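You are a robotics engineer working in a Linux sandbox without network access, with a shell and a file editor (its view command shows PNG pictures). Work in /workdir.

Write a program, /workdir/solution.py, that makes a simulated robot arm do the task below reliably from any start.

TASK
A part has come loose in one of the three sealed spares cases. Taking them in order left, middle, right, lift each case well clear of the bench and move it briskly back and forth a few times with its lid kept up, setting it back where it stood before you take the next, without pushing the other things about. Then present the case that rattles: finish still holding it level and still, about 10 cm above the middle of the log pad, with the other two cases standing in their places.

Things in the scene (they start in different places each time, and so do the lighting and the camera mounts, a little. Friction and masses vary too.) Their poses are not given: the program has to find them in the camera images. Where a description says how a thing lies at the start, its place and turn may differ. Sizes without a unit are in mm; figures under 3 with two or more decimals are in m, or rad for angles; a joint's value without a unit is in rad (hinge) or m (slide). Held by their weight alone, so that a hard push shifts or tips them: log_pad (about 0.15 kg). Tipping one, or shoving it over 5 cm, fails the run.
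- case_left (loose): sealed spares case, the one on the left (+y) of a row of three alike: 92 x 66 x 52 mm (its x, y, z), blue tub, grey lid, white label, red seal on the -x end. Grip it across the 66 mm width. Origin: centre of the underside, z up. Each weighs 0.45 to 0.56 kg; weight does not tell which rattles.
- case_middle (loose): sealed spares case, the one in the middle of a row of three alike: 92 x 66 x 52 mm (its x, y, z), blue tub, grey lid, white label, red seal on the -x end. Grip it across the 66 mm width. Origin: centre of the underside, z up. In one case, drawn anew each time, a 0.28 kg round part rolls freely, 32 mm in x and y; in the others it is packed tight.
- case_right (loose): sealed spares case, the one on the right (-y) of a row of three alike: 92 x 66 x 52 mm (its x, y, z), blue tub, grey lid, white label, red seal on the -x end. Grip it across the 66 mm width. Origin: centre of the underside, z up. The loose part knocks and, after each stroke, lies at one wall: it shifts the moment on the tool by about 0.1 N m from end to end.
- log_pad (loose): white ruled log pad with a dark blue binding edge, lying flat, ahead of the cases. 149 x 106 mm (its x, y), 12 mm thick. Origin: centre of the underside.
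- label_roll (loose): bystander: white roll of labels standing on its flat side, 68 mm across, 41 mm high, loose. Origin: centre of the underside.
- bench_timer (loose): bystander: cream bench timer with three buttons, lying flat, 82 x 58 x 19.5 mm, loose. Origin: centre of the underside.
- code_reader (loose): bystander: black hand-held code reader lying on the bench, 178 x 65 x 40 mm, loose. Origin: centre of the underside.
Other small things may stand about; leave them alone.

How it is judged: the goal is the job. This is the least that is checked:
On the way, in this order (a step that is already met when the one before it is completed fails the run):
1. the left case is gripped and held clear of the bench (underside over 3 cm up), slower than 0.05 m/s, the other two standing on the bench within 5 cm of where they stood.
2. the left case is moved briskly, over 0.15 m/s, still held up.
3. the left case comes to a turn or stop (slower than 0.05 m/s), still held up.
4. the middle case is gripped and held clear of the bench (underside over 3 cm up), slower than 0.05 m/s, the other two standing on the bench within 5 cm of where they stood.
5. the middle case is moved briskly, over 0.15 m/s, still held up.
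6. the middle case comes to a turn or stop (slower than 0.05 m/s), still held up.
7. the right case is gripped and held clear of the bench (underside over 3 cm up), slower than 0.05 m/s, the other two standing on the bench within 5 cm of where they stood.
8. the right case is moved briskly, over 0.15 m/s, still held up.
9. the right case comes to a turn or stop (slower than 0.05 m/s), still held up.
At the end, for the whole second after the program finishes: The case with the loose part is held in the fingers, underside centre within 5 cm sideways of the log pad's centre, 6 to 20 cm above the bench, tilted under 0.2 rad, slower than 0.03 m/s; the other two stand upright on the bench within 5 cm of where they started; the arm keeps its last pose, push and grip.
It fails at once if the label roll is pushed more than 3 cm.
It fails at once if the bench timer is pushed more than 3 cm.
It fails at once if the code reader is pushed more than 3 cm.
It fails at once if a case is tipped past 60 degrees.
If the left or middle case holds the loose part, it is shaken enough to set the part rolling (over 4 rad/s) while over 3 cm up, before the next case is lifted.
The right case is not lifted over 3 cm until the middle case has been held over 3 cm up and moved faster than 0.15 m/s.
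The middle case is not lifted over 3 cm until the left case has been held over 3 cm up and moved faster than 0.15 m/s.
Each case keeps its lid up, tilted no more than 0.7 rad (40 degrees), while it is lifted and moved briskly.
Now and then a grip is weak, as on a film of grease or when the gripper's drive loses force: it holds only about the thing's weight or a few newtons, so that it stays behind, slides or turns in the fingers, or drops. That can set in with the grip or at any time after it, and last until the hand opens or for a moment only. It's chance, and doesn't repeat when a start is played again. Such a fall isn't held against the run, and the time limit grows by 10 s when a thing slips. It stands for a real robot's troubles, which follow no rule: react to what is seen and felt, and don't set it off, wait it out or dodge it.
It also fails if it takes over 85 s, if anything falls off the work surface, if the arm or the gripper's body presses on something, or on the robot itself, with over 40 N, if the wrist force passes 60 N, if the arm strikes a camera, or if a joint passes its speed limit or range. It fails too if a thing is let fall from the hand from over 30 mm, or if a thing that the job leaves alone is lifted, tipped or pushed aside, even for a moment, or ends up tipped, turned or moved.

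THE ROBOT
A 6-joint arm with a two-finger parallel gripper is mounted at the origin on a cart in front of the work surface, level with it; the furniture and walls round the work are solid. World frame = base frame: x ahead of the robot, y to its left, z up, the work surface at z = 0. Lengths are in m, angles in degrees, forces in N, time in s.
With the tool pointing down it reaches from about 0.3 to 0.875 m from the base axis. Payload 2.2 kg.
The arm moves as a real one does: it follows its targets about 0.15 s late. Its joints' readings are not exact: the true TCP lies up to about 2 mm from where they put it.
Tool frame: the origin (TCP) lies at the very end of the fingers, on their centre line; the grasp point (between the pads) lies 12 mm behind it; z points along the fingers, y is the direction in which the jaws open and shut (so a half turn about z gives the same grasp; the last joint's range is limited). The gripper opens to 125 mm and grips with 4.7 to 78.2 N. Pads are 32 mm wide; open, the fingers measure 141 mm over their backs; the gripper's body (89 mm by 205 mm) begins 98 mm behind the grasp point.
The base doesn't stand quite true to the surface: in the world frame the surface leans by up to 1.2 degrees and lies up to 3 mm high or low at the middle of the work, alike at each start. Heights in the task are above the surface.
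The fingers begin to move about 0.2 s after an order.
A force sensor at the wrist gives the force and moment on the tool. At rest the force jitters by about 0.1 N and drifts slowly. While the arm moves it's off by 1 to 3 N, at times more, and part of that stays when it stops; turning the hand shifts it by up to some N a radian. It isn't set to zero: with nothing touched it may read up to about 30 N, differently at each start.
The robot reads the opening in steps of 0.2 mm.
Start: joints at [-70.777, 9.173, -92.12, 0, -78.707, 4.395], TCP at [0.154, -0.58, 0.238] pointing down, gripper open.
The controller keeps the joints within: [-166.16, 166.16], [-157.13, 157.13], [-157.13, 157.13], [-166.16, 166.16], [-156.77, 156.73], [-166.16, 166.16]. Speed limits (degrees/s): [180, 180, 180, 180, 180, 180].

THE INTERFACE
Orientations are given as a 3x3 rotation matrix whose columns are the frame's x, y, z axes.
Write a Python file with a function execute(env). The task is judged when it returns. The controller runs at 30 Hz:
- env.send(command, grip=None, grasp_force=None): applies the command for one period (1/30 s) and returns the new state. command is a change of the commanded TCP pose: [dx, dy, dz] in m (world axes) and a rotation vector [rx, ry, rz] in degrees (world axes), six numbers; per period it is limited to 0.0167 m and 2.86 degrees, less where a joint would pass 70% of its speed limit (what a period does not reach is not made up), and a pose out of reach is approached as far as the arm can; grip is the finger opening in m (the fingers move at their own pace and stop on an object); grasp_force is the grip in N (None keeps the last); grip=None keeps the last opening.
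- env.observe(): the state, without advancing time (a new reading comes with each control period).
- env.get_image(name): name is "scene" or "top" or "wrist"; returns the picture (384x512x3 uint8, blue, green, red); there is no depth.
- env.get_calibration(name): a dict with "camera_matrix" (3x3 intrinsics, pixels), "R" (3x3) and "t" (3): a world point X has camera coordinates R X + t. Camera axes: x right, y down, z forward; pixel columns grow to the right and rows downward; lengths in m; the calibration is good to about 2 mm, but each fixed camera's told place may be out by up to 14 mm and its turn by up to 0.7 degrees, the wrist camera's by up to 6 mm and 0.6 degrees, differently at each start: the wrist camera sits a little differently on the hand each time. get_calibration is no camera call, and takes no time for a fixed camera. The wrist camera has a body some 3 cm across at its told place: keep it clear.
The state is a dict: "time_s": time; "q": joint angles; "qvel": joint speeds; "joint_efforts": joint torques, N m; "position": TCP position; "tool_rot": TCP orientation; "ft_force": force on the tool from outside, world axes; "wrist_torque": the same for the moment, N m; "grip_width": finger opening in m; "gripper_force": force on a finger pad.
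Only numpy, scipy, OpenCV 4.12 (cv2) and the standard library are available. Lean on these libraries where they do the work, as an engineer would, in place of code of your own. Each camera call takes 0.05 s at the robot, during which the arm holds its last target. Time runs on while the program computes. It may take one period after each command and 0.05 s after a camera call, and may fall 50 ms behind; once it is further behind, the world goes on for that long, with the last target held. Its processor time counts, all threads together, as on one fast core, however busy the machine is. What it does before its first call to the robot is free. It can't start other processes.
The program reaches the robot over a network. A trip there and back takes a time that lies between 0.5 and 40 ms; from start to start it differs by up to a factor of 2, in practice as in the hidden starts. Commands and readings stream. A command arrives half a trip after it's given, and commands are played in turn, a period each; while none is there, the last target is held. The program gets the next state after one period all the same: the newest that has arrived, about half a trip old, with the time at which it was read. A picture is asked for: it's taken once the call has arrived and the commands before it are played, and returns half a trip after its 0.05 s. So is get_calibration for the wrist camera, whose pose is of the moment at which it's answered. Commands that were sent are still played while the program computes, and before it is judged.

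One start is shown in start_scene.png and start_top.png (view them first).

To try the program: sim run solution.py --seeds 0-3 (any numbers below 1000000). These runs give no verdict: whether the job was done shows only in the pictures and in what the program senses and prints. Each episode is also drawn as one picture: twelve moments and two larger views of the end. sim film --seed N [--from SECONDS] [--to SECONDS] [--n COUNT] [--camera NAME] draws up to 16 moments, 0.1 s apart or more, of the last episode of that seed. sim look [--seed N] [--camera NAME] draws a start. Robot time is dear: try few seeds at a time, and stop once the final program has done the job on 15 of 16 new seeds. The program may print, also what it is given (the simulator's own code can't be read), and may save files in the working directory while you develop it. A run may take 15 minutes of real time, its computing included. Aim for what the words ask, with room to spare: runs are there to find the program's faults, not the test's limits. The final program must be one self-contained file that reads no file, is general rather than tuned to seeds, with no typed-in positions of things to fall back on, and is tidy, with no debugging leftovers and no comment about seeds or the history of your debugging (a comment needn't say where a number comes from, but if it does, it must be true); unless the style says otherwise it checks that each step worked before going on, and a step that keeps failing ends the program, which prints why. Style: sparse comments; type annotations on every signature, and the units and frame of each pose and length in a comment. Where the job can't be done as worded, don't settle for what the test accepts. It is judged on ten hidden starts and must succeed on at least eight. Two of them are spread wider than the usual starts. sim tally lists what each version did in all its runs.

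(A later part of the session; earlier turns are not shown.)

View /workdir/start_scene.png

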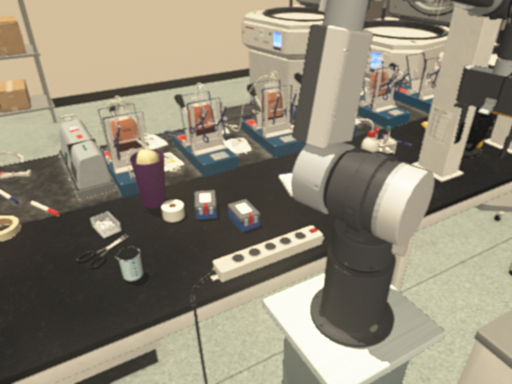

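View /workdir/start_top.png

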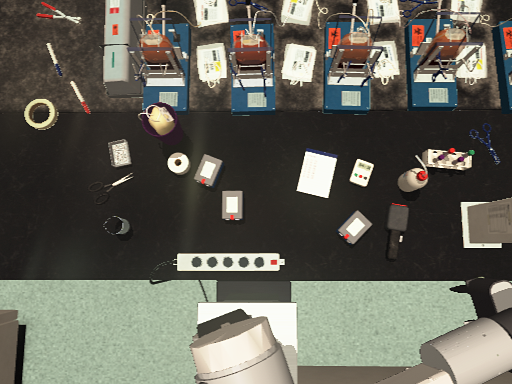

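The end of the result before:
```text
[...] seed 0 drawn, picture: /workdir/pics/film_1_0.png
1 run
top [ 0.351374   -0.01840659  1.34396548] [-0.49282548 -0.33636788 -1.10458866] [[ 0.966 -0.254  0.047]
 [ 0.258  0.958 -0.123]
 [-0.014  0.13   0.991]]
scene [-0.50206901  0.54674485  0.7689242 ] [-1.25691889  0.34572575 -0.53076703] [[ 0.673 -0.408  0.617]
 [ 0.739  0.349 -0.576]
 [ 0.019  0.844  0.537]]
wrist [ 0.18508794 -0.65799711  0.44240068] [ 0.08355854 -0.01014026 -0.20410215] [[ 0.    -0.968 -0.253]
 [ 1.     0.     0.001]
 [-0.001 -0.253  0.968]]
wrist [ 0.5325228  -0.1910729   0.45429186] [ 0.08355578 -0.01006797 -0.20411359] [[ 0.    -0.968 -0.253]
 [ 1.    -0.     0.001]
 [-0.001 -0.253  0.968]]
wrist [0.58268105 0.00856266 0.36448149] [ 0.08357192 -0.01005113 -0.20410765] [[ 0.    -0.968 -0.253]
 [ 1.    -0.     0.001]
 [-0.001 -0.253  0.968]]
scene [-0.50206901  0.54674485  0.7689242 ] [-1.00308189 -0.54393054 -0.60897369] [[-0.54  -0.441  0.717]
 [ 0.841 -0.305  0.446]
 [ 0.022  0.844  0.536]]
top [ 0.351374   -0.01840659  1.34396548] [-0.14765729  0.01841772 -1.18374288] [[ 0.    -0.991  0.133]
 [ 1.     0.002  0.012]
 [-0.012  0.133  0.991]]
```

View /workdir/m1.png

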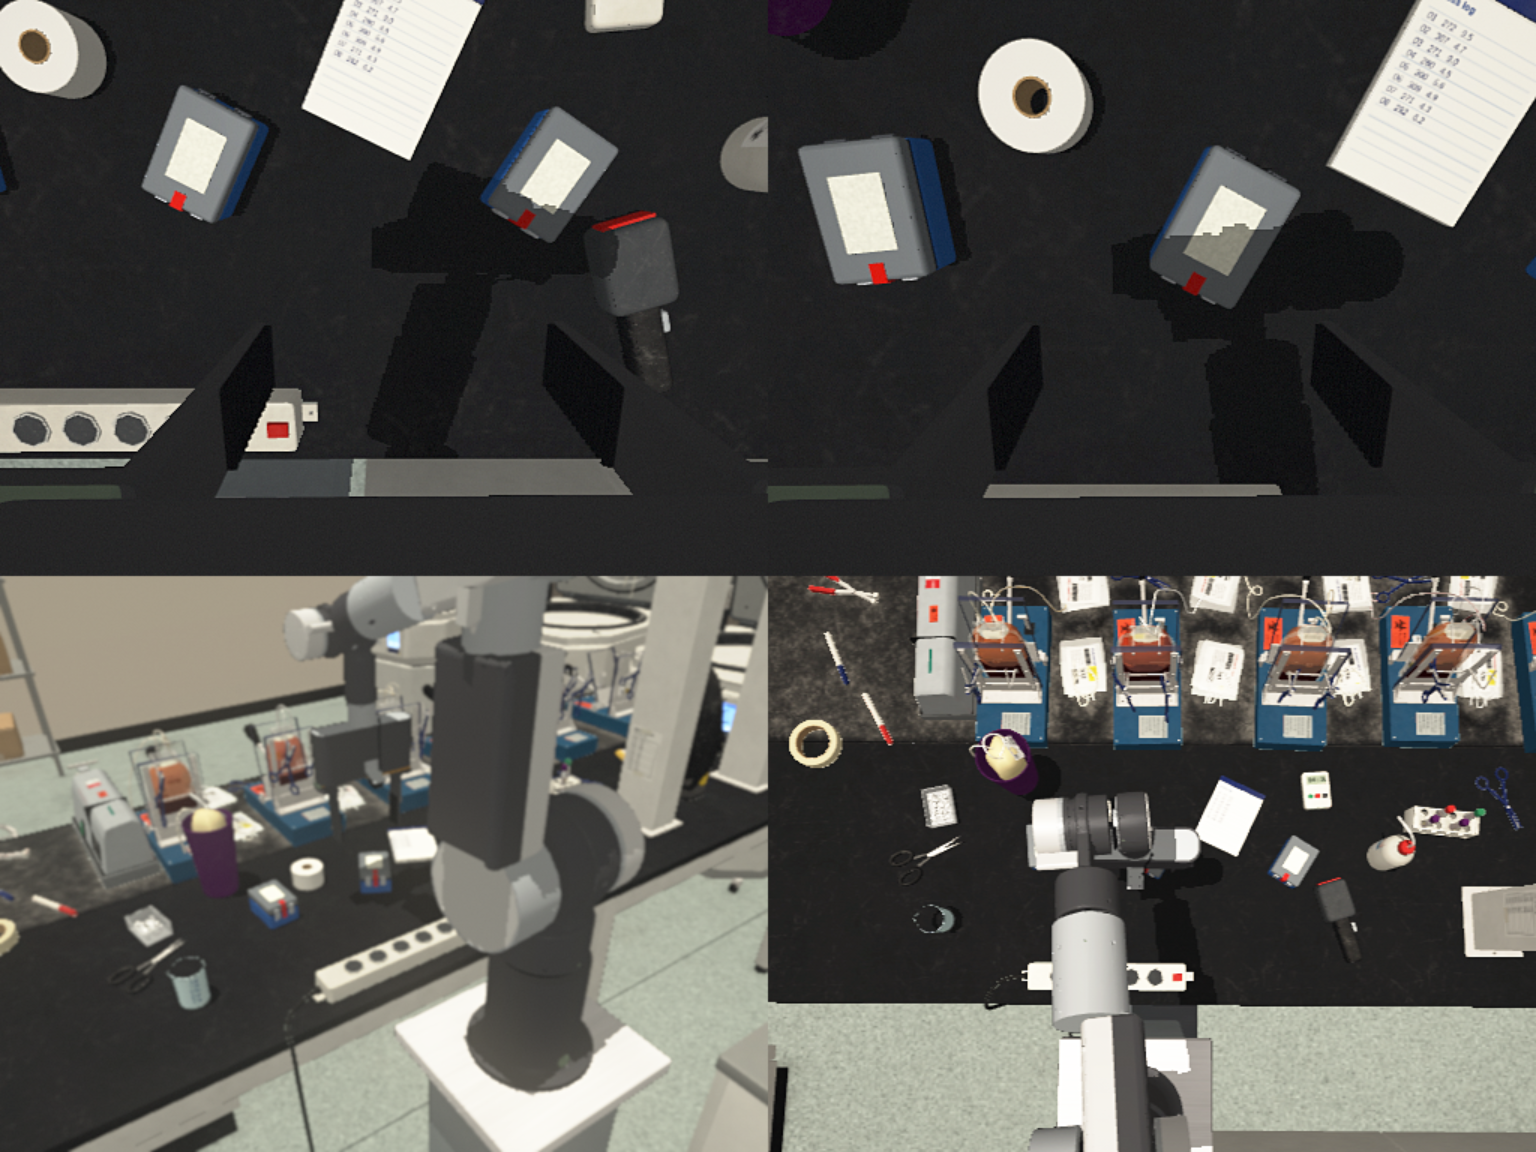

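```bash
cd /workdir; cat > a1.py <<'E'
import pickle,cv2,numpy as np
o=pickle.load(open('d/probe.pkl','rb'))
def P(c): return c['camera_matrix']@np.c_[c['R'],c['t']]
def bp(c,uv,z):
    p=P(c);H=np.c_[p[:,0],p[:,1],p[:,2]*z+p[:,3]];x=np.linalg.solve(H,[*uv,1]);return x[:2]/x[2]
def rect(i,c,xy,yaw,z,res,n):
    p=P(c);H=np.c_[p[:,0],p[:,1],p[:,2]*z+p[:,3]]
    cs,sn=np.cos(yaw),np.sin(yaw)
    A=np.array([[cs,-sn,xy[0]],[sn,cs,xy[1]],[0,0,1]])@np.array([[res,0,-res*n/2],[0,res,-res*n/2],[0,0,1]])
    return cv2.warpPerspective(i,H@A,(n,n),flags=cv2.INTER_CUBIC|cv2.WARP_INVERSE_MAP)
ims=[]
for k,uv,yaw in((3,(196/1.5,156/1.5),-26),(4,((863-768)/1.5,213/1.5),2),(4,((1224-768)/1.5,231/1.5),-26),(0,(258,183),-26),(0,(183,179),2),(0,(351,189),-33)):
    xy=bp(o[k][2],uv,.052);print(xy)
    ims.append(rect(o[k][1],o[k][2],xy,np.radians(yaw),.052,.00025,500))
cv2.imwrite('m1.png',np.vstack([np.hstack(ims[:3]),np.hstack(ims[3:])]))
cv2.imwrite('m2.png',np.hstack([cv2.resize(o[0][1][80:230,100:250],None,fx=5,fy=5,interpolation=2),cv2.resize(o[1][1][120:270,80:230],None,fx=5,fy=5,interpolation=2)]))
E
python3 a1.py
```

View /workdir/m1.png

View /workdir/m2.png

```text
[ 0.53809494 -0.03906578]
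[0.55120203 0.19657065]
[ 0.53837091 -0.04123348]
[ 0.54789305 -0.03885048]
[0.5609002  0.19715024]
[ 0.52841628 -0.33205222]
```

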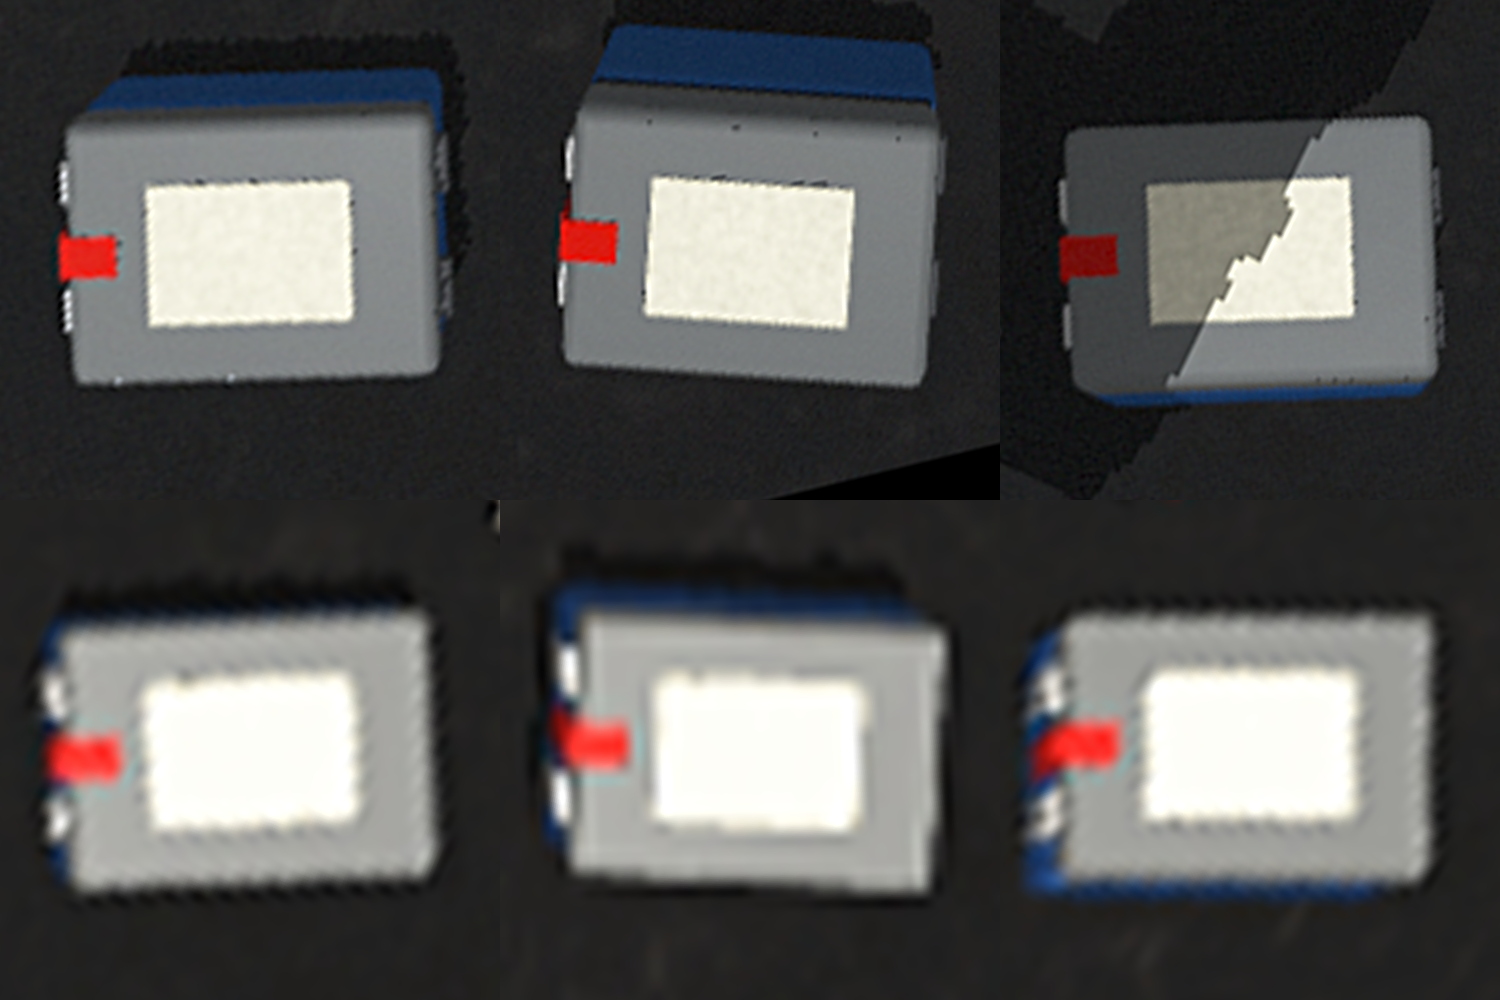

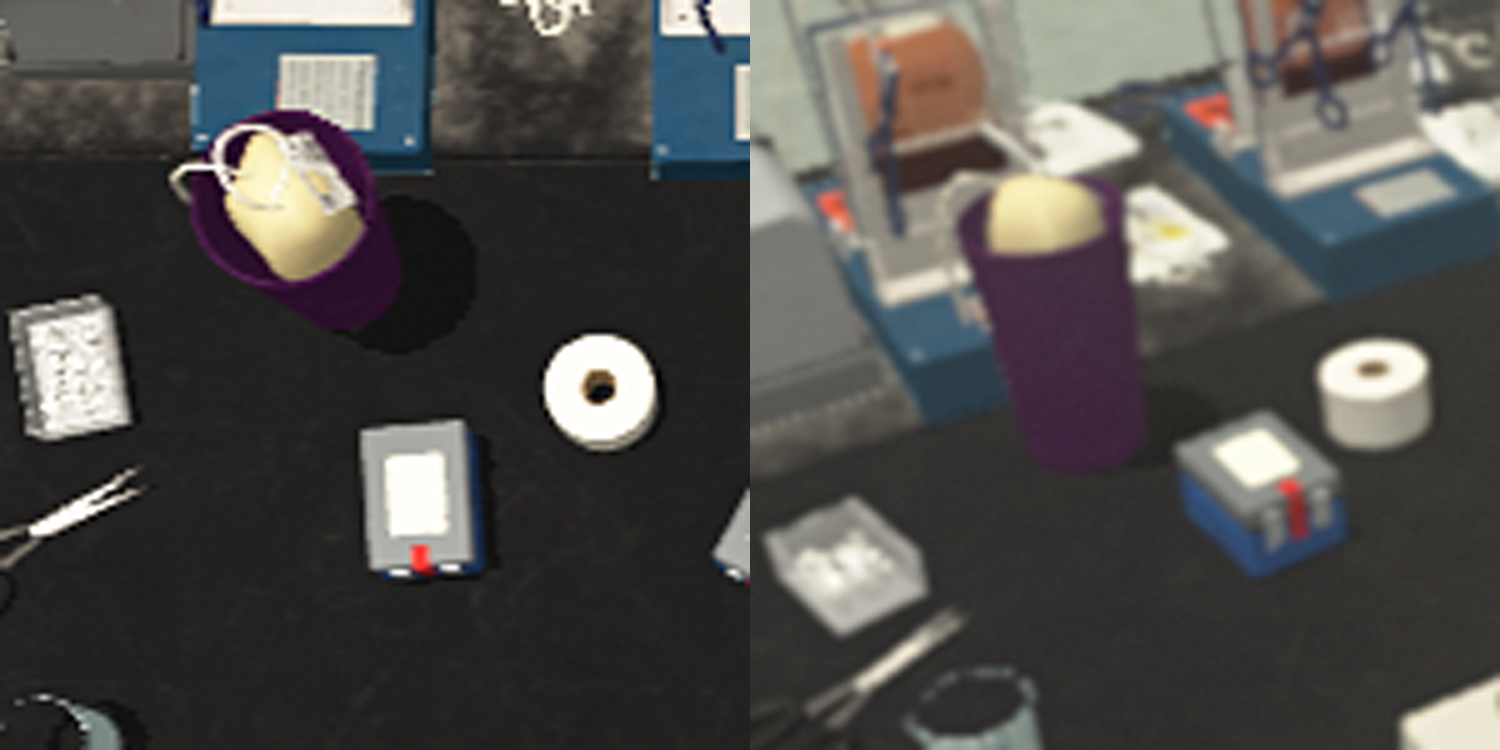

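```bash
cd /workdir; cat >> a1.py <<'E'
def tri(a,b):
    X=cv2.triangulatePoints(P(o[0][2]),P(o[1][2]),np.array(a,float),np.array(b,float));return (X[:3]/X[3]).ravel()
print('cup',tri((156.6,119.4),(138,163)), bp(o[0][2],(138,119.4),.19))
print('bottle',bp(o[0][2],(412,186),0),bp(o[0][2],(426,181),.15))
for uv in((250,113),(250,284),(230,267),(0,200),(511,200),(110,229),(115,154)): print(uv,bp(o[0][2],uv,0))
cv2.imwrite('m2.png',cv2.resize(o[1][1],None,fx=3,fy=3,interpolation=2))
E
python3 a1.py; for s in $(seq 12 35); do sim look --seed $s --camera top >/dev/null; done;python3 -c "
import cv2,numpy as np
im=[cv2.imread(f'pics/look_{i}.png')[80:300,80:470] for i in range(14,38)]
cv2.imwrite('m1.png',np.vstack([np.hstack(im[i:i+4]) for i in range(0,24,4)]))
"
```

View /workdir/m1.png

View /workdir/m2.png

```text
[ 0.53809494 -0.03906578]
[0.55120203 0.19657065]
[ 0.53837091 -0.04123348]
[ 0.54789305 -0.03885048]
[0.5609002  0.19715024]
[ 0.52841628 -0.33205222]
cup [0.71694414 0.25254067 0.16095521] [0.71138337 0.30616174]
bottle [ 0.54522858 -0.54625749] [ 0.53833226 -0.52932257]
(250, 113) [ 0.79312835 -0.01367399]
(250, 284) [ 0.23177177 -0.01317141]
(230, 267) [0.28511286 0.05052461]
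(0, 200) [0.50119043 0.79482859]
(511, 200) [ 0.49835828 -0.87055488]
(110, 229) [0.40682067 0.4366329 ]
(115, 154) [0.6529417  0.43098035]
```

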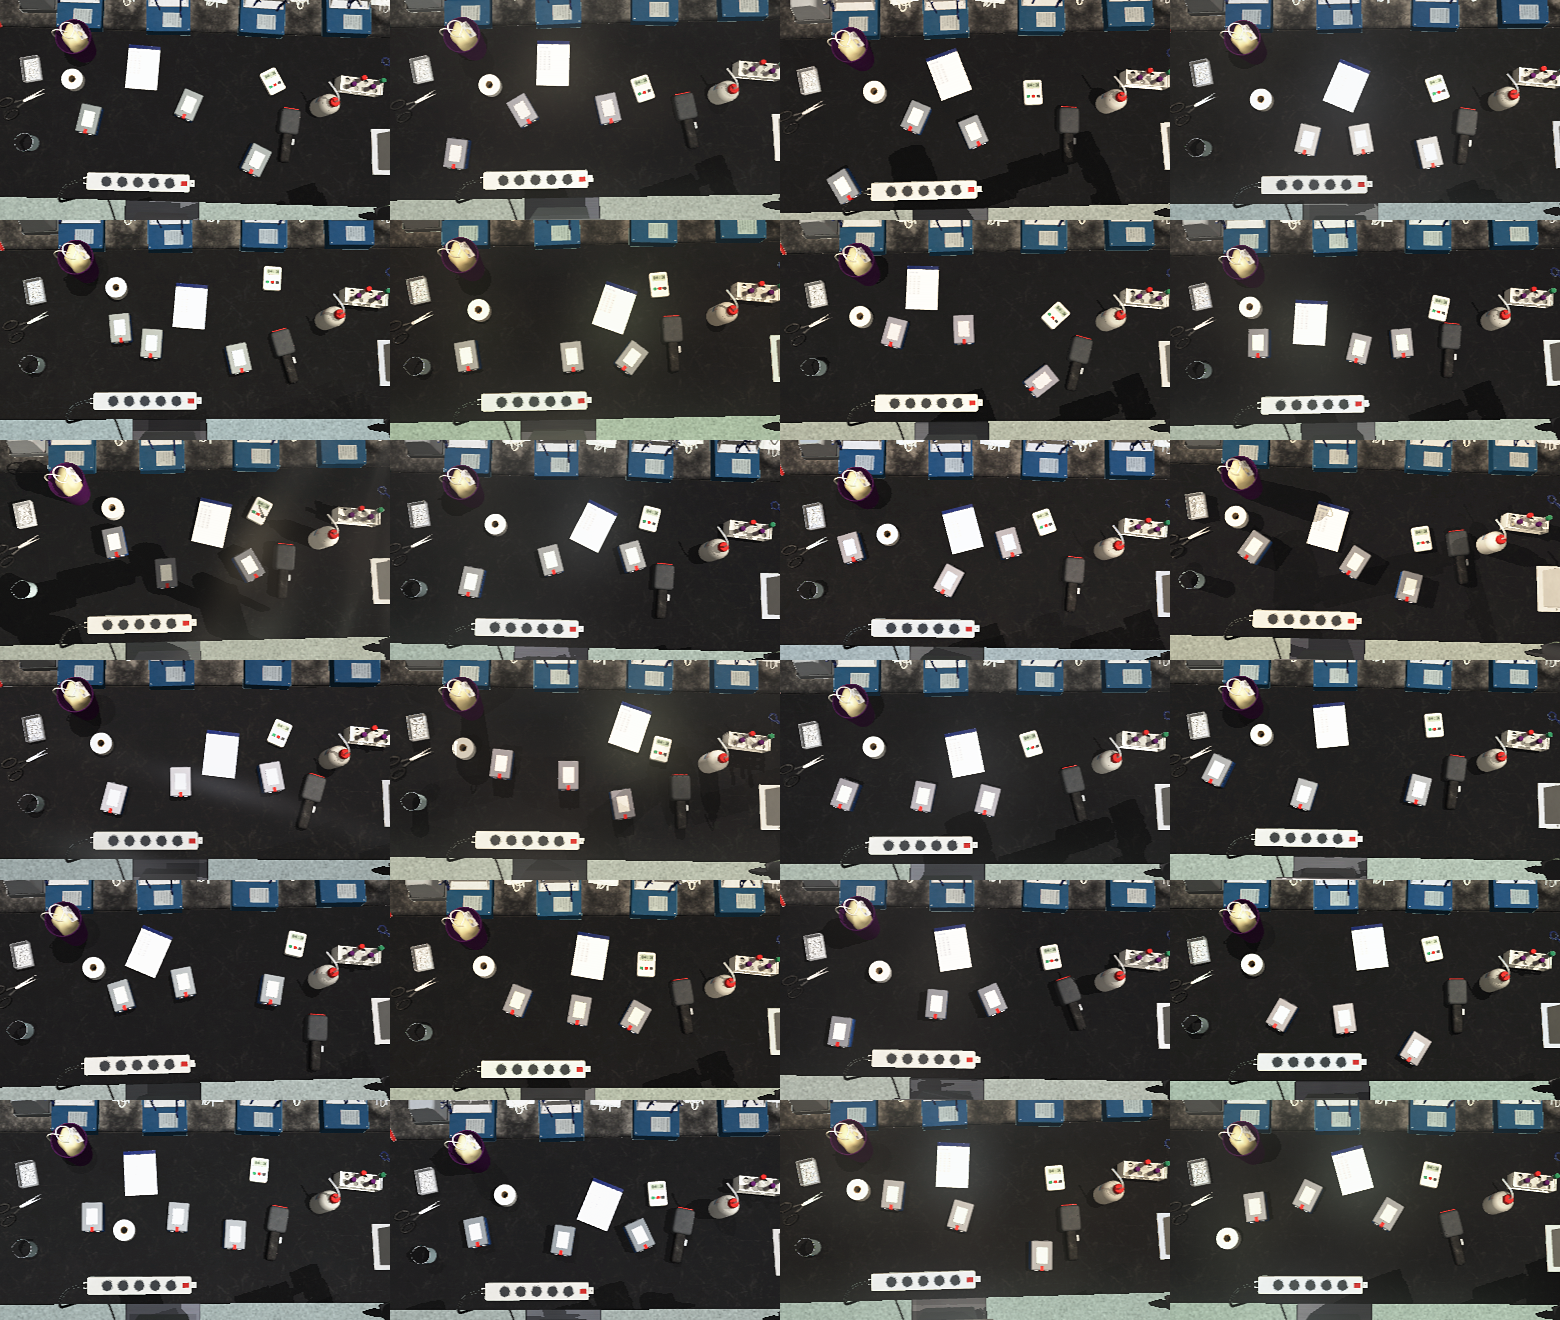

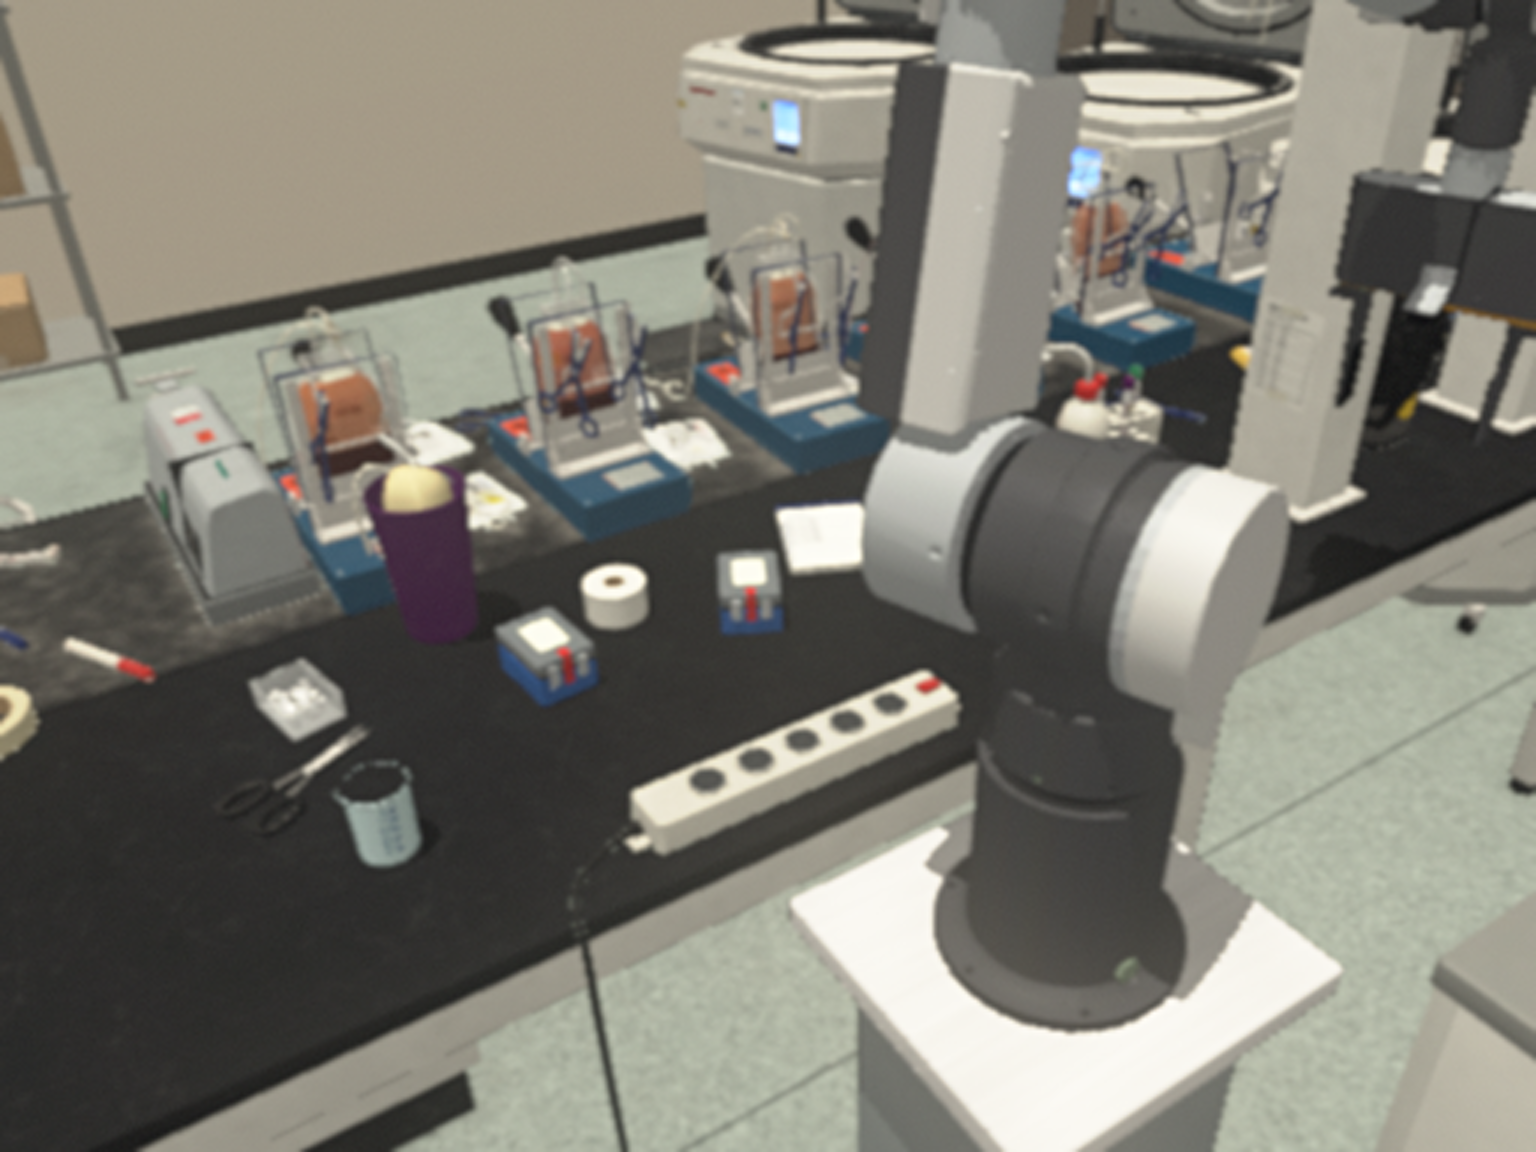

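```bash
cd /workdir; cat > solution.py <<'E'
"""Shake three spares cases in turn and present the one that rattles above the log pad.

Units: m, degrees, N, s. A Pose is [x, y, z, yaw, pitch] in the world frame, turned by
Rz(yaw) Ry(pitch). For a case it is that of the centre of the lid's top; for the hand it
is that of the TCP, with the fingers down and the jaws along y at zero yaw and pitch.
"""
from dataclasses import dataclass
from typing import Any, Callable

import cv2
import numpy as np
from scipy.ndimage import map_coordinates
from scipy.optimize import minimize
from scipy.spatial.transform import Rotation

Array = np.ndarray
Pose = np.ndarray

# Sizes in m, each in its own thing's frame.
CASE_LENGTH, CASE_WIDTH, CASE_HEIGHT = 0.092, 0.066, 0.052
LABEL_LENGTH, LABEL_WIDTH = 0.051, 0.0355
SEAL_X = -0.041
PAD_LENGTH, PAD_WIDTH, PAD_HEIGHT = 0.149, 0.106, 0.012

REACH = (0.28, 0.875)  # m from the base axis
MIN_MATCH = 0.6


class Failure(Exception):
    """The job cannot go on."""


def turn(pose: Pose) -> Rotation:
    return Rotation.from_euler("ZY", pose[..., 3:5], degrees=True)


def wrap(angle: float) -> float:
    return (angle + 180.0) % 360.0 - 180.0


def in_reach(point: Array) -> bool:  # point: m, world
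    return point[0] > 0 and REACH[0] < np.hypot(*point[:2]) < REACH[1]


def border(length: float, width: float, gap: float) -> Array:
    """Points `gap` inside, then `gap` outside, a centred rectangle's sides (m, lid frame)."""
    along = np.linspace(-0.42, 0.42, 14)
    points = []
    for grow in (-gap, gap):
        for sign in (-1, 1):
            points += [(a * length, sign * (width / 2 + grow), 0) for a in along]
            points += [(sign * (length / 2 + grow), a * width, 0) for a in along]
    return np.array(points)


class View:
    """One calibrated picture."""

    def __init__(self, image: Array, calibration: dict[str, Array]) -> None:
        self.image = image.astype(np.float32)
        self.projection = calibration["camera_matrix"] @ np.c_[calibration["R"], calibration["t"]]
        blue, green, red = cv2.split(cv2.GaussianBlur(self.image, (0, 0), 0.7))
        self.shade = np.log(red + 10)  # steps in a logarithm survive shadows
        self.redness = (red - np.maximum(blue, green)) / (red + 20)

    def on_plane(self, pixels: Array, z: float) -> Array:
        """Where the pixels' rays meet height z (x, y; m, world)."""
        p = self.projection
        to_world = np.linalg.inv(np.c_[p[:, :2], p[:, 2] * z + p[:, 3]])
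        return cv2.perspectiveTransform(np.float32(pixels).reshape(-1, 1, 2), to_world)[:, 0]

    def sample(self, layer: Array, poses: Array, points: Array) -> Array:
        """The layer at the points (m, lid frame), one row for each lid Pose."""
        poses = np.atleast_2d(poses)
        world = turn(poses).as_matrix() @ points.T + poses[:, :3, None]
        u, v, w = np.moveaxis(self.projection[:, :3] @ world + self.projection[:, 3:], 1, 0)
        return map_coordinates(layer, [v / w, u / w], order=1, mode="nearest")

    def contrast(self, poses: Array, edge: Array) -> Array:
        inside, outside = np.split(self.sample(self.shade, poses, edge), 2, axis=1)
        return inside - outside

    def match(self, poses: Array) -> Array:
        """How like a lid the picture is at each Pose, up to 1."""
        gap = 0.004  # m, lid frame
        rim = self.contrast(poses, border(CASE_LENGTH, CASE_WIDTH, gap))
        label = self.contrast(poses, border(LABEL_LENGTH, LABEL_WIDTH, gap))
        seal = self.sample(self.redness, poses, np.array([[SEAL_X, 0, 0]]))[:, 0]
        edges = 0.7 * np.tanh(rim / 0.4).mean(axis=1) + 0.3 * np.tanh(label / 0.1).mean(axis=1)
        return edges * np.clip(seal / 0.3, 0, 1)

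    def refine(self, pose: Pose, free: list[int], with_rim: bool = False) -> Pose:
        """Fit the `free` entries of a lid's Pose to the edges in the picture."""
        steps = np.diag([0.002, 0.002, 0.004, 2.0, 3.0])[free]  # as a Pose

        def cost(shift: Array, start: Pose, edges: list[Array]) -> float:
            return -sum(np.tanh(self.contrast(start + shift @ steps, e)).mean() for e in edges)

        simplex = np.vstack([np.zeros(len(free)), np.eye(len(free))])
        for gap in (0.002, 0.0006):  # m, lid frame
            edges = [border(LABEL_LENGTH, LABEL_WIDTH, gap)]
            if with_rim:
                edges.append(border(CASE_LENGTH, CASE_WIDTH, gap))
            fit = minimize(cost, simplex[0], (pose, edges), method="Nelder-Mead",
                           options={"initial_simplex": simplex, "xatol": 0.03, "fatol": 1e-3})
            pose = pose + fit.x @ steps
        return pose

    def lids(self) -> list[Pose]:
        """Rough Poses of the upright cases in sight, best match first."""
        _, _, _, seals = cv2.connectedComponentsWithStats(np.uint8(self.redness > 0.35))
        shifts = (-0.003, 0.0, 0.003)  # m, lid frame
        grid = np.array([(dx - SEAL_X, dy, 0, yaw, 0)
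                         for dx in shifts for dy in shifts for yaw in range(-180, 180, 4)])
        grid[:, :3] = turn(grid).apply(grid[:, :3])
        found = []
        for pixel in seals[1:]:
            seal = self.on_plane(pixel, CASE_HEIGHT)[0]
            if in_reach(seal):
                poses = grid + [*seal, CASE_HEIGHT, 0, 0]
                pose = self.refine(poses[self.match(poses).argmax()], [0, 1, 3], with_rim=True)
                found.append((self.match(pose)[0], pose))
        lids: list[Pose] = []
        for score, pose in sorted(found, key=lambda item: -item[0]):
            if score > MIN_MATCH and all(distance(pose, lid) > CASE_WIDTH / 2 for lid in lids):
                lids.append(pose)
        return lids

    def pad(self) -> Array | None:
        """The log pad's centre (x, y; m, world)."""
        blue, green, red = cv2.split(self.image)
        binding = blue > 1.4 * np.maximum(red, green) + 5
        best, least = None, 0.3
        for level in range(70, 231, 20):
            mask = np.uint8((green > level) | binding)
            mask = cv2.morphologyEx(mask, cv2.MORPH_CLOSE, np.ones((3, 3), np.uint8))
            for outline in cv2.findContours(mask, cv2.RETR_LIST, cv2.CHAIN_APPROX_SIMPLE)[0]:
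                if cv2.contourArea(outline) < 400:
                    continue
                points = self.on_plane(outline, PAD_HEIGHT)
                centre, sides, _ = cv2.minAreaRect(points)
                misfit = (abs(max(sides) / PAD_LENGTH - 1) + abs(min(sides) / PAD_WIDTH - 1)
                          + 1 - cv2.contourArea(points) / np.prod(sides))
                if misfit < least and in_reach(np.array(centre)):
                    best, least = np.array(centre), misfit
        return best


def distance(a: Array, b: Array) -> float:
    """Horizontal distance (m, world)."""
    return float(np.linalg.norm(a[:2] - b[:2]))
E
cat > t1.py <<'E'
import pickle,cv2,numpy as np,time,solution as S
np.set_printoptions(precision=4,suppress=True,linewidth=200)
o=pickle.load(open('d/probe.pkl','rb'))
S.MIN_MATCH=0
ims=[]
for i in [*range(1,13),*range(14,38)]:
    im=cv2.imread(f'pics/look_{i}.png');t=time.time();v=S.View(im,o[0][2]);L=v.lids();p=v.pad()
    print(i,v.match(np.array(L))[:5].round(2),L[3][:2],p,round(time.time()-t,2))
    def pr(X): x=v.projection@np.r_[X,1];return tuple((x[:2]/x[2]).round().astype(int))
    for l in L[:3]: cv2.line(im,pr(l[:3]),pr(l[:3]+S.turn(l).apply([.06,0,0])),(0,255,0))
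    cv2.circle(im,pr([*p,.012]),3,(0,0,255),-1);ims.append(im[100:290,110:410])
cv2.imwrite('m1.png',np.vstack([np.hstack(ims[i:i+6]) for i in range(0,36,6)]))
for k in (3,4):
    v=S.View(o[k][1],o[k][2])
    for l in v.lids(): print(k,v.match(l),l,v.refine(l,[0,1,2,3]),v.refine(l,[0,1,2,3,4]))
E
python3 t1.py
```

View /workdir/m1.png

```text
1 [0.98 0.98 0.93 0.7  0.49] [ 0.5422 -0.5297] [ 0.6326 -0.2005] 0.17
2 [0.99 0.99 0.99 0.56 0.5 ] [ 0.5797 -0.5047] [0.6749 0.0974] 0.13
3 [1.   0.99 0.96 0.71 0.06] [ 0.5752 -0.5076] [0.6729 0.0197] 0.14
4 [0.95 0.92 0.9  0.58 0.28] [ 0.5658 -0.514 ] [ 0.6854 -0.0662] 0.14
5 [0.99 0.97 0.96 0.59 0.27] [ 0.5438 -0.503 ] [ 0.6431 -0.0669] 0.13
6 [0.93 0.89 0.89 0.56 0.27] [ 0.5574 -0.5014] [0.6551 0.1323] 0.13
7 [0.98 0.97 0.96 0.54 0.08] [ 0.5543 -0.5026] [ 0.6903 -0.1526] 0.15
8 [0.99 0.99 0.99 0.55 0.32] [ 0.5728 -0.4922] [0.5882 0.0468] 0.13
9 [0.87 0.82 0.81 0.66 0.19] [ 0.5584 -0.4991] [0.6362 0.0772] 0.13
10 [0.92 0.91 0.89 0.54 0.13] [ 0.5512 -0.5235] [ 0.6527 -0.1388] 0.14
11 [0.99 0.99 0.98 0.56 0.07] [ 0.569  -0.4819] [ 0.6594 -0.0856] 0.14
12 [0.99 0.99 0.99 0.71 0.27] [ 0.5296 -0.5203] [ 0.6846 -0.1594] 0.14
14 [0.99 0.99 0.99 0.5  0.3 ] [ 0.5386 -0.4971] [0.6743 0.0771] 0.13
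15 [0.99 0.98 0.97 0.53 0.5 ] [ 0.5795 -0.5251] [0.6876 0.011 ] 0.13
16 [0.99 0.99 0.99 0.58 0.58] [ 0.5516 -0.5174] [ 0.6518 -0.0079] 0.13
17 [0.92 0.87 0.86 0.58 0.13] [ 0.5585 -0.5246] [ 0.6138 -0.0324] 0.14
18 [0.97 0.97 0.97 0.54 0.27] [ 0.5618 -0.5134] [ 0.6116 -0.0785] 0.13
19 [0.99 0.99 0.98 0.6  0.42] [ 0.5752 -0.5205] [ 0.6061 -0.1912] 0.14
20 [0.99 0.98 0.98 0.64 0.08] [ 0.5566 -0.5163] [0.6727 0.0784] 0.14
21 [0.98 0.98 0.98 0.53 0.11] [ 0.5602 -0.5014] [0.5569 0.0843] 0.15
22 [0.96 0.96 0.94 0.49 0.24] [ 0.5635 -0.4935] [ 0.6234 -0.1486] 0.14
23 [0.99 0.99 0.99 0.5  0.02] [ 0.5229 -0.493 ] [ 0.6112 -0.1223] 0.13
24 [0.96 0.96 0.93 0.62 0.09] [ 0.5279 -0.5061] [ 0.6022 -0.0523] 0.14
25 [1.   0.99 0.99 0.64 0.42] [ 0.5474 -0.4878] [0.6116 0.0264] 0.15
26 [0.91 0.9  0.88 0.57 0.47] [ 0.5642 -0.5272] [ 0.5854 -0.1779] 0.13
27 [0.99 0.99 0.99 0.54 0.3 ] [ 0.5512 -0.4929] [ 0.6745 -0.2428] 0.14
28 [0.99 0.99 0.98 0.62 0.13] [ 0.549 -0.501] [ 0.5888 -0.0588] 0.14
29 [0.99 0.99 0.98 0.46 0.06] [ 0.5561 -0.4881] [0.6819 0.0184] 0.14
30 [0.99 0.98 0.98 0.59 0.04] [ 0.5665 -0.492 ] [0.6614 0.0566] 0.14
31 [0.99 0.99 0.99 0.54 0.1 ] [ 0.5352 -0.5127] [ 0.6459 -0.1118] 0.13
32 [0.99 0.99 0.99 0.55 0.16] [ 0.5559 -0.5139] [ 0.6728 -0.0212] 0.14
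33 [0.97 0.95 0.92 0.57 0.46] [ 0.5558 -0.4963] [ 0.676  -0.1094] 0.14
34 [0.98 0.97 0.95 0.55 0.  ] [ 0.5494 -0.4971] [0.6559 0.0849] 0.14
35 [1.   1.   0.99 0.56 0.06] [ 0.5337 -0.5234] [ 0.5515 -0.1431] 0.14
36 [0.98 0.98 0.97 0.51 0.19] [ 0.5798 -0.5107] [ 0.6816 -0.0217] 0.15
37 [0.98 0.98 0.98 0.71 0.14] [ 0.5463 -0.5066] [ 0.6653 -0.0526] 0.13
3 [0.9949] [  0.538   -0.0386   0.052  -28.1338   0.    ] [  0.5382  -0.038    0.0525 -27.5166   0.    ] [  0.5382  -0.0374   0.0507 -27.2685   1.0147]
3 [0.9218] [  0.5208  -0.3348   0.052  -32.2446   0.    ] [  0.5207  -0.3329   0.0585 -31.1642   0.    ] [  0.5207  -0.3332   0.0574 -30.9665  -1.5823]
3 [0.533] [   0.4441   -0.4074    0.052  -158.9742    0.    ] [   0.4395   -0.403     0.0527 -162.0694    0.    ] [   0.4393   -0.4034    0.052  -162.6246   -3.4476]
3 [0.0206] [  0.2968  -0.1184   0.052  -87.7241   0.    ] [  0.2972  -0.1203   0.0518 -88.056    0.    ] [  0.2971  -0.1201   0.0517 -84.8354  -5.2516]
4 [0.9896] [  0.5385  -0.0407   0.052  -27.8544   0.    ] [  0.5384  -0.0412   0.0515 -27.8457   0.    ] [  0.5384  -0.0411   0.0519 -27.6191  -1.7429]
4 [0.9871] [0.5508 0.1969 0.052  4.3942 0.    ] [0.5507 0.1984 0.05   5.6532 0.    ] [ 0.5508  0.1983  0.0502  5.6863 -0.0727]
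```

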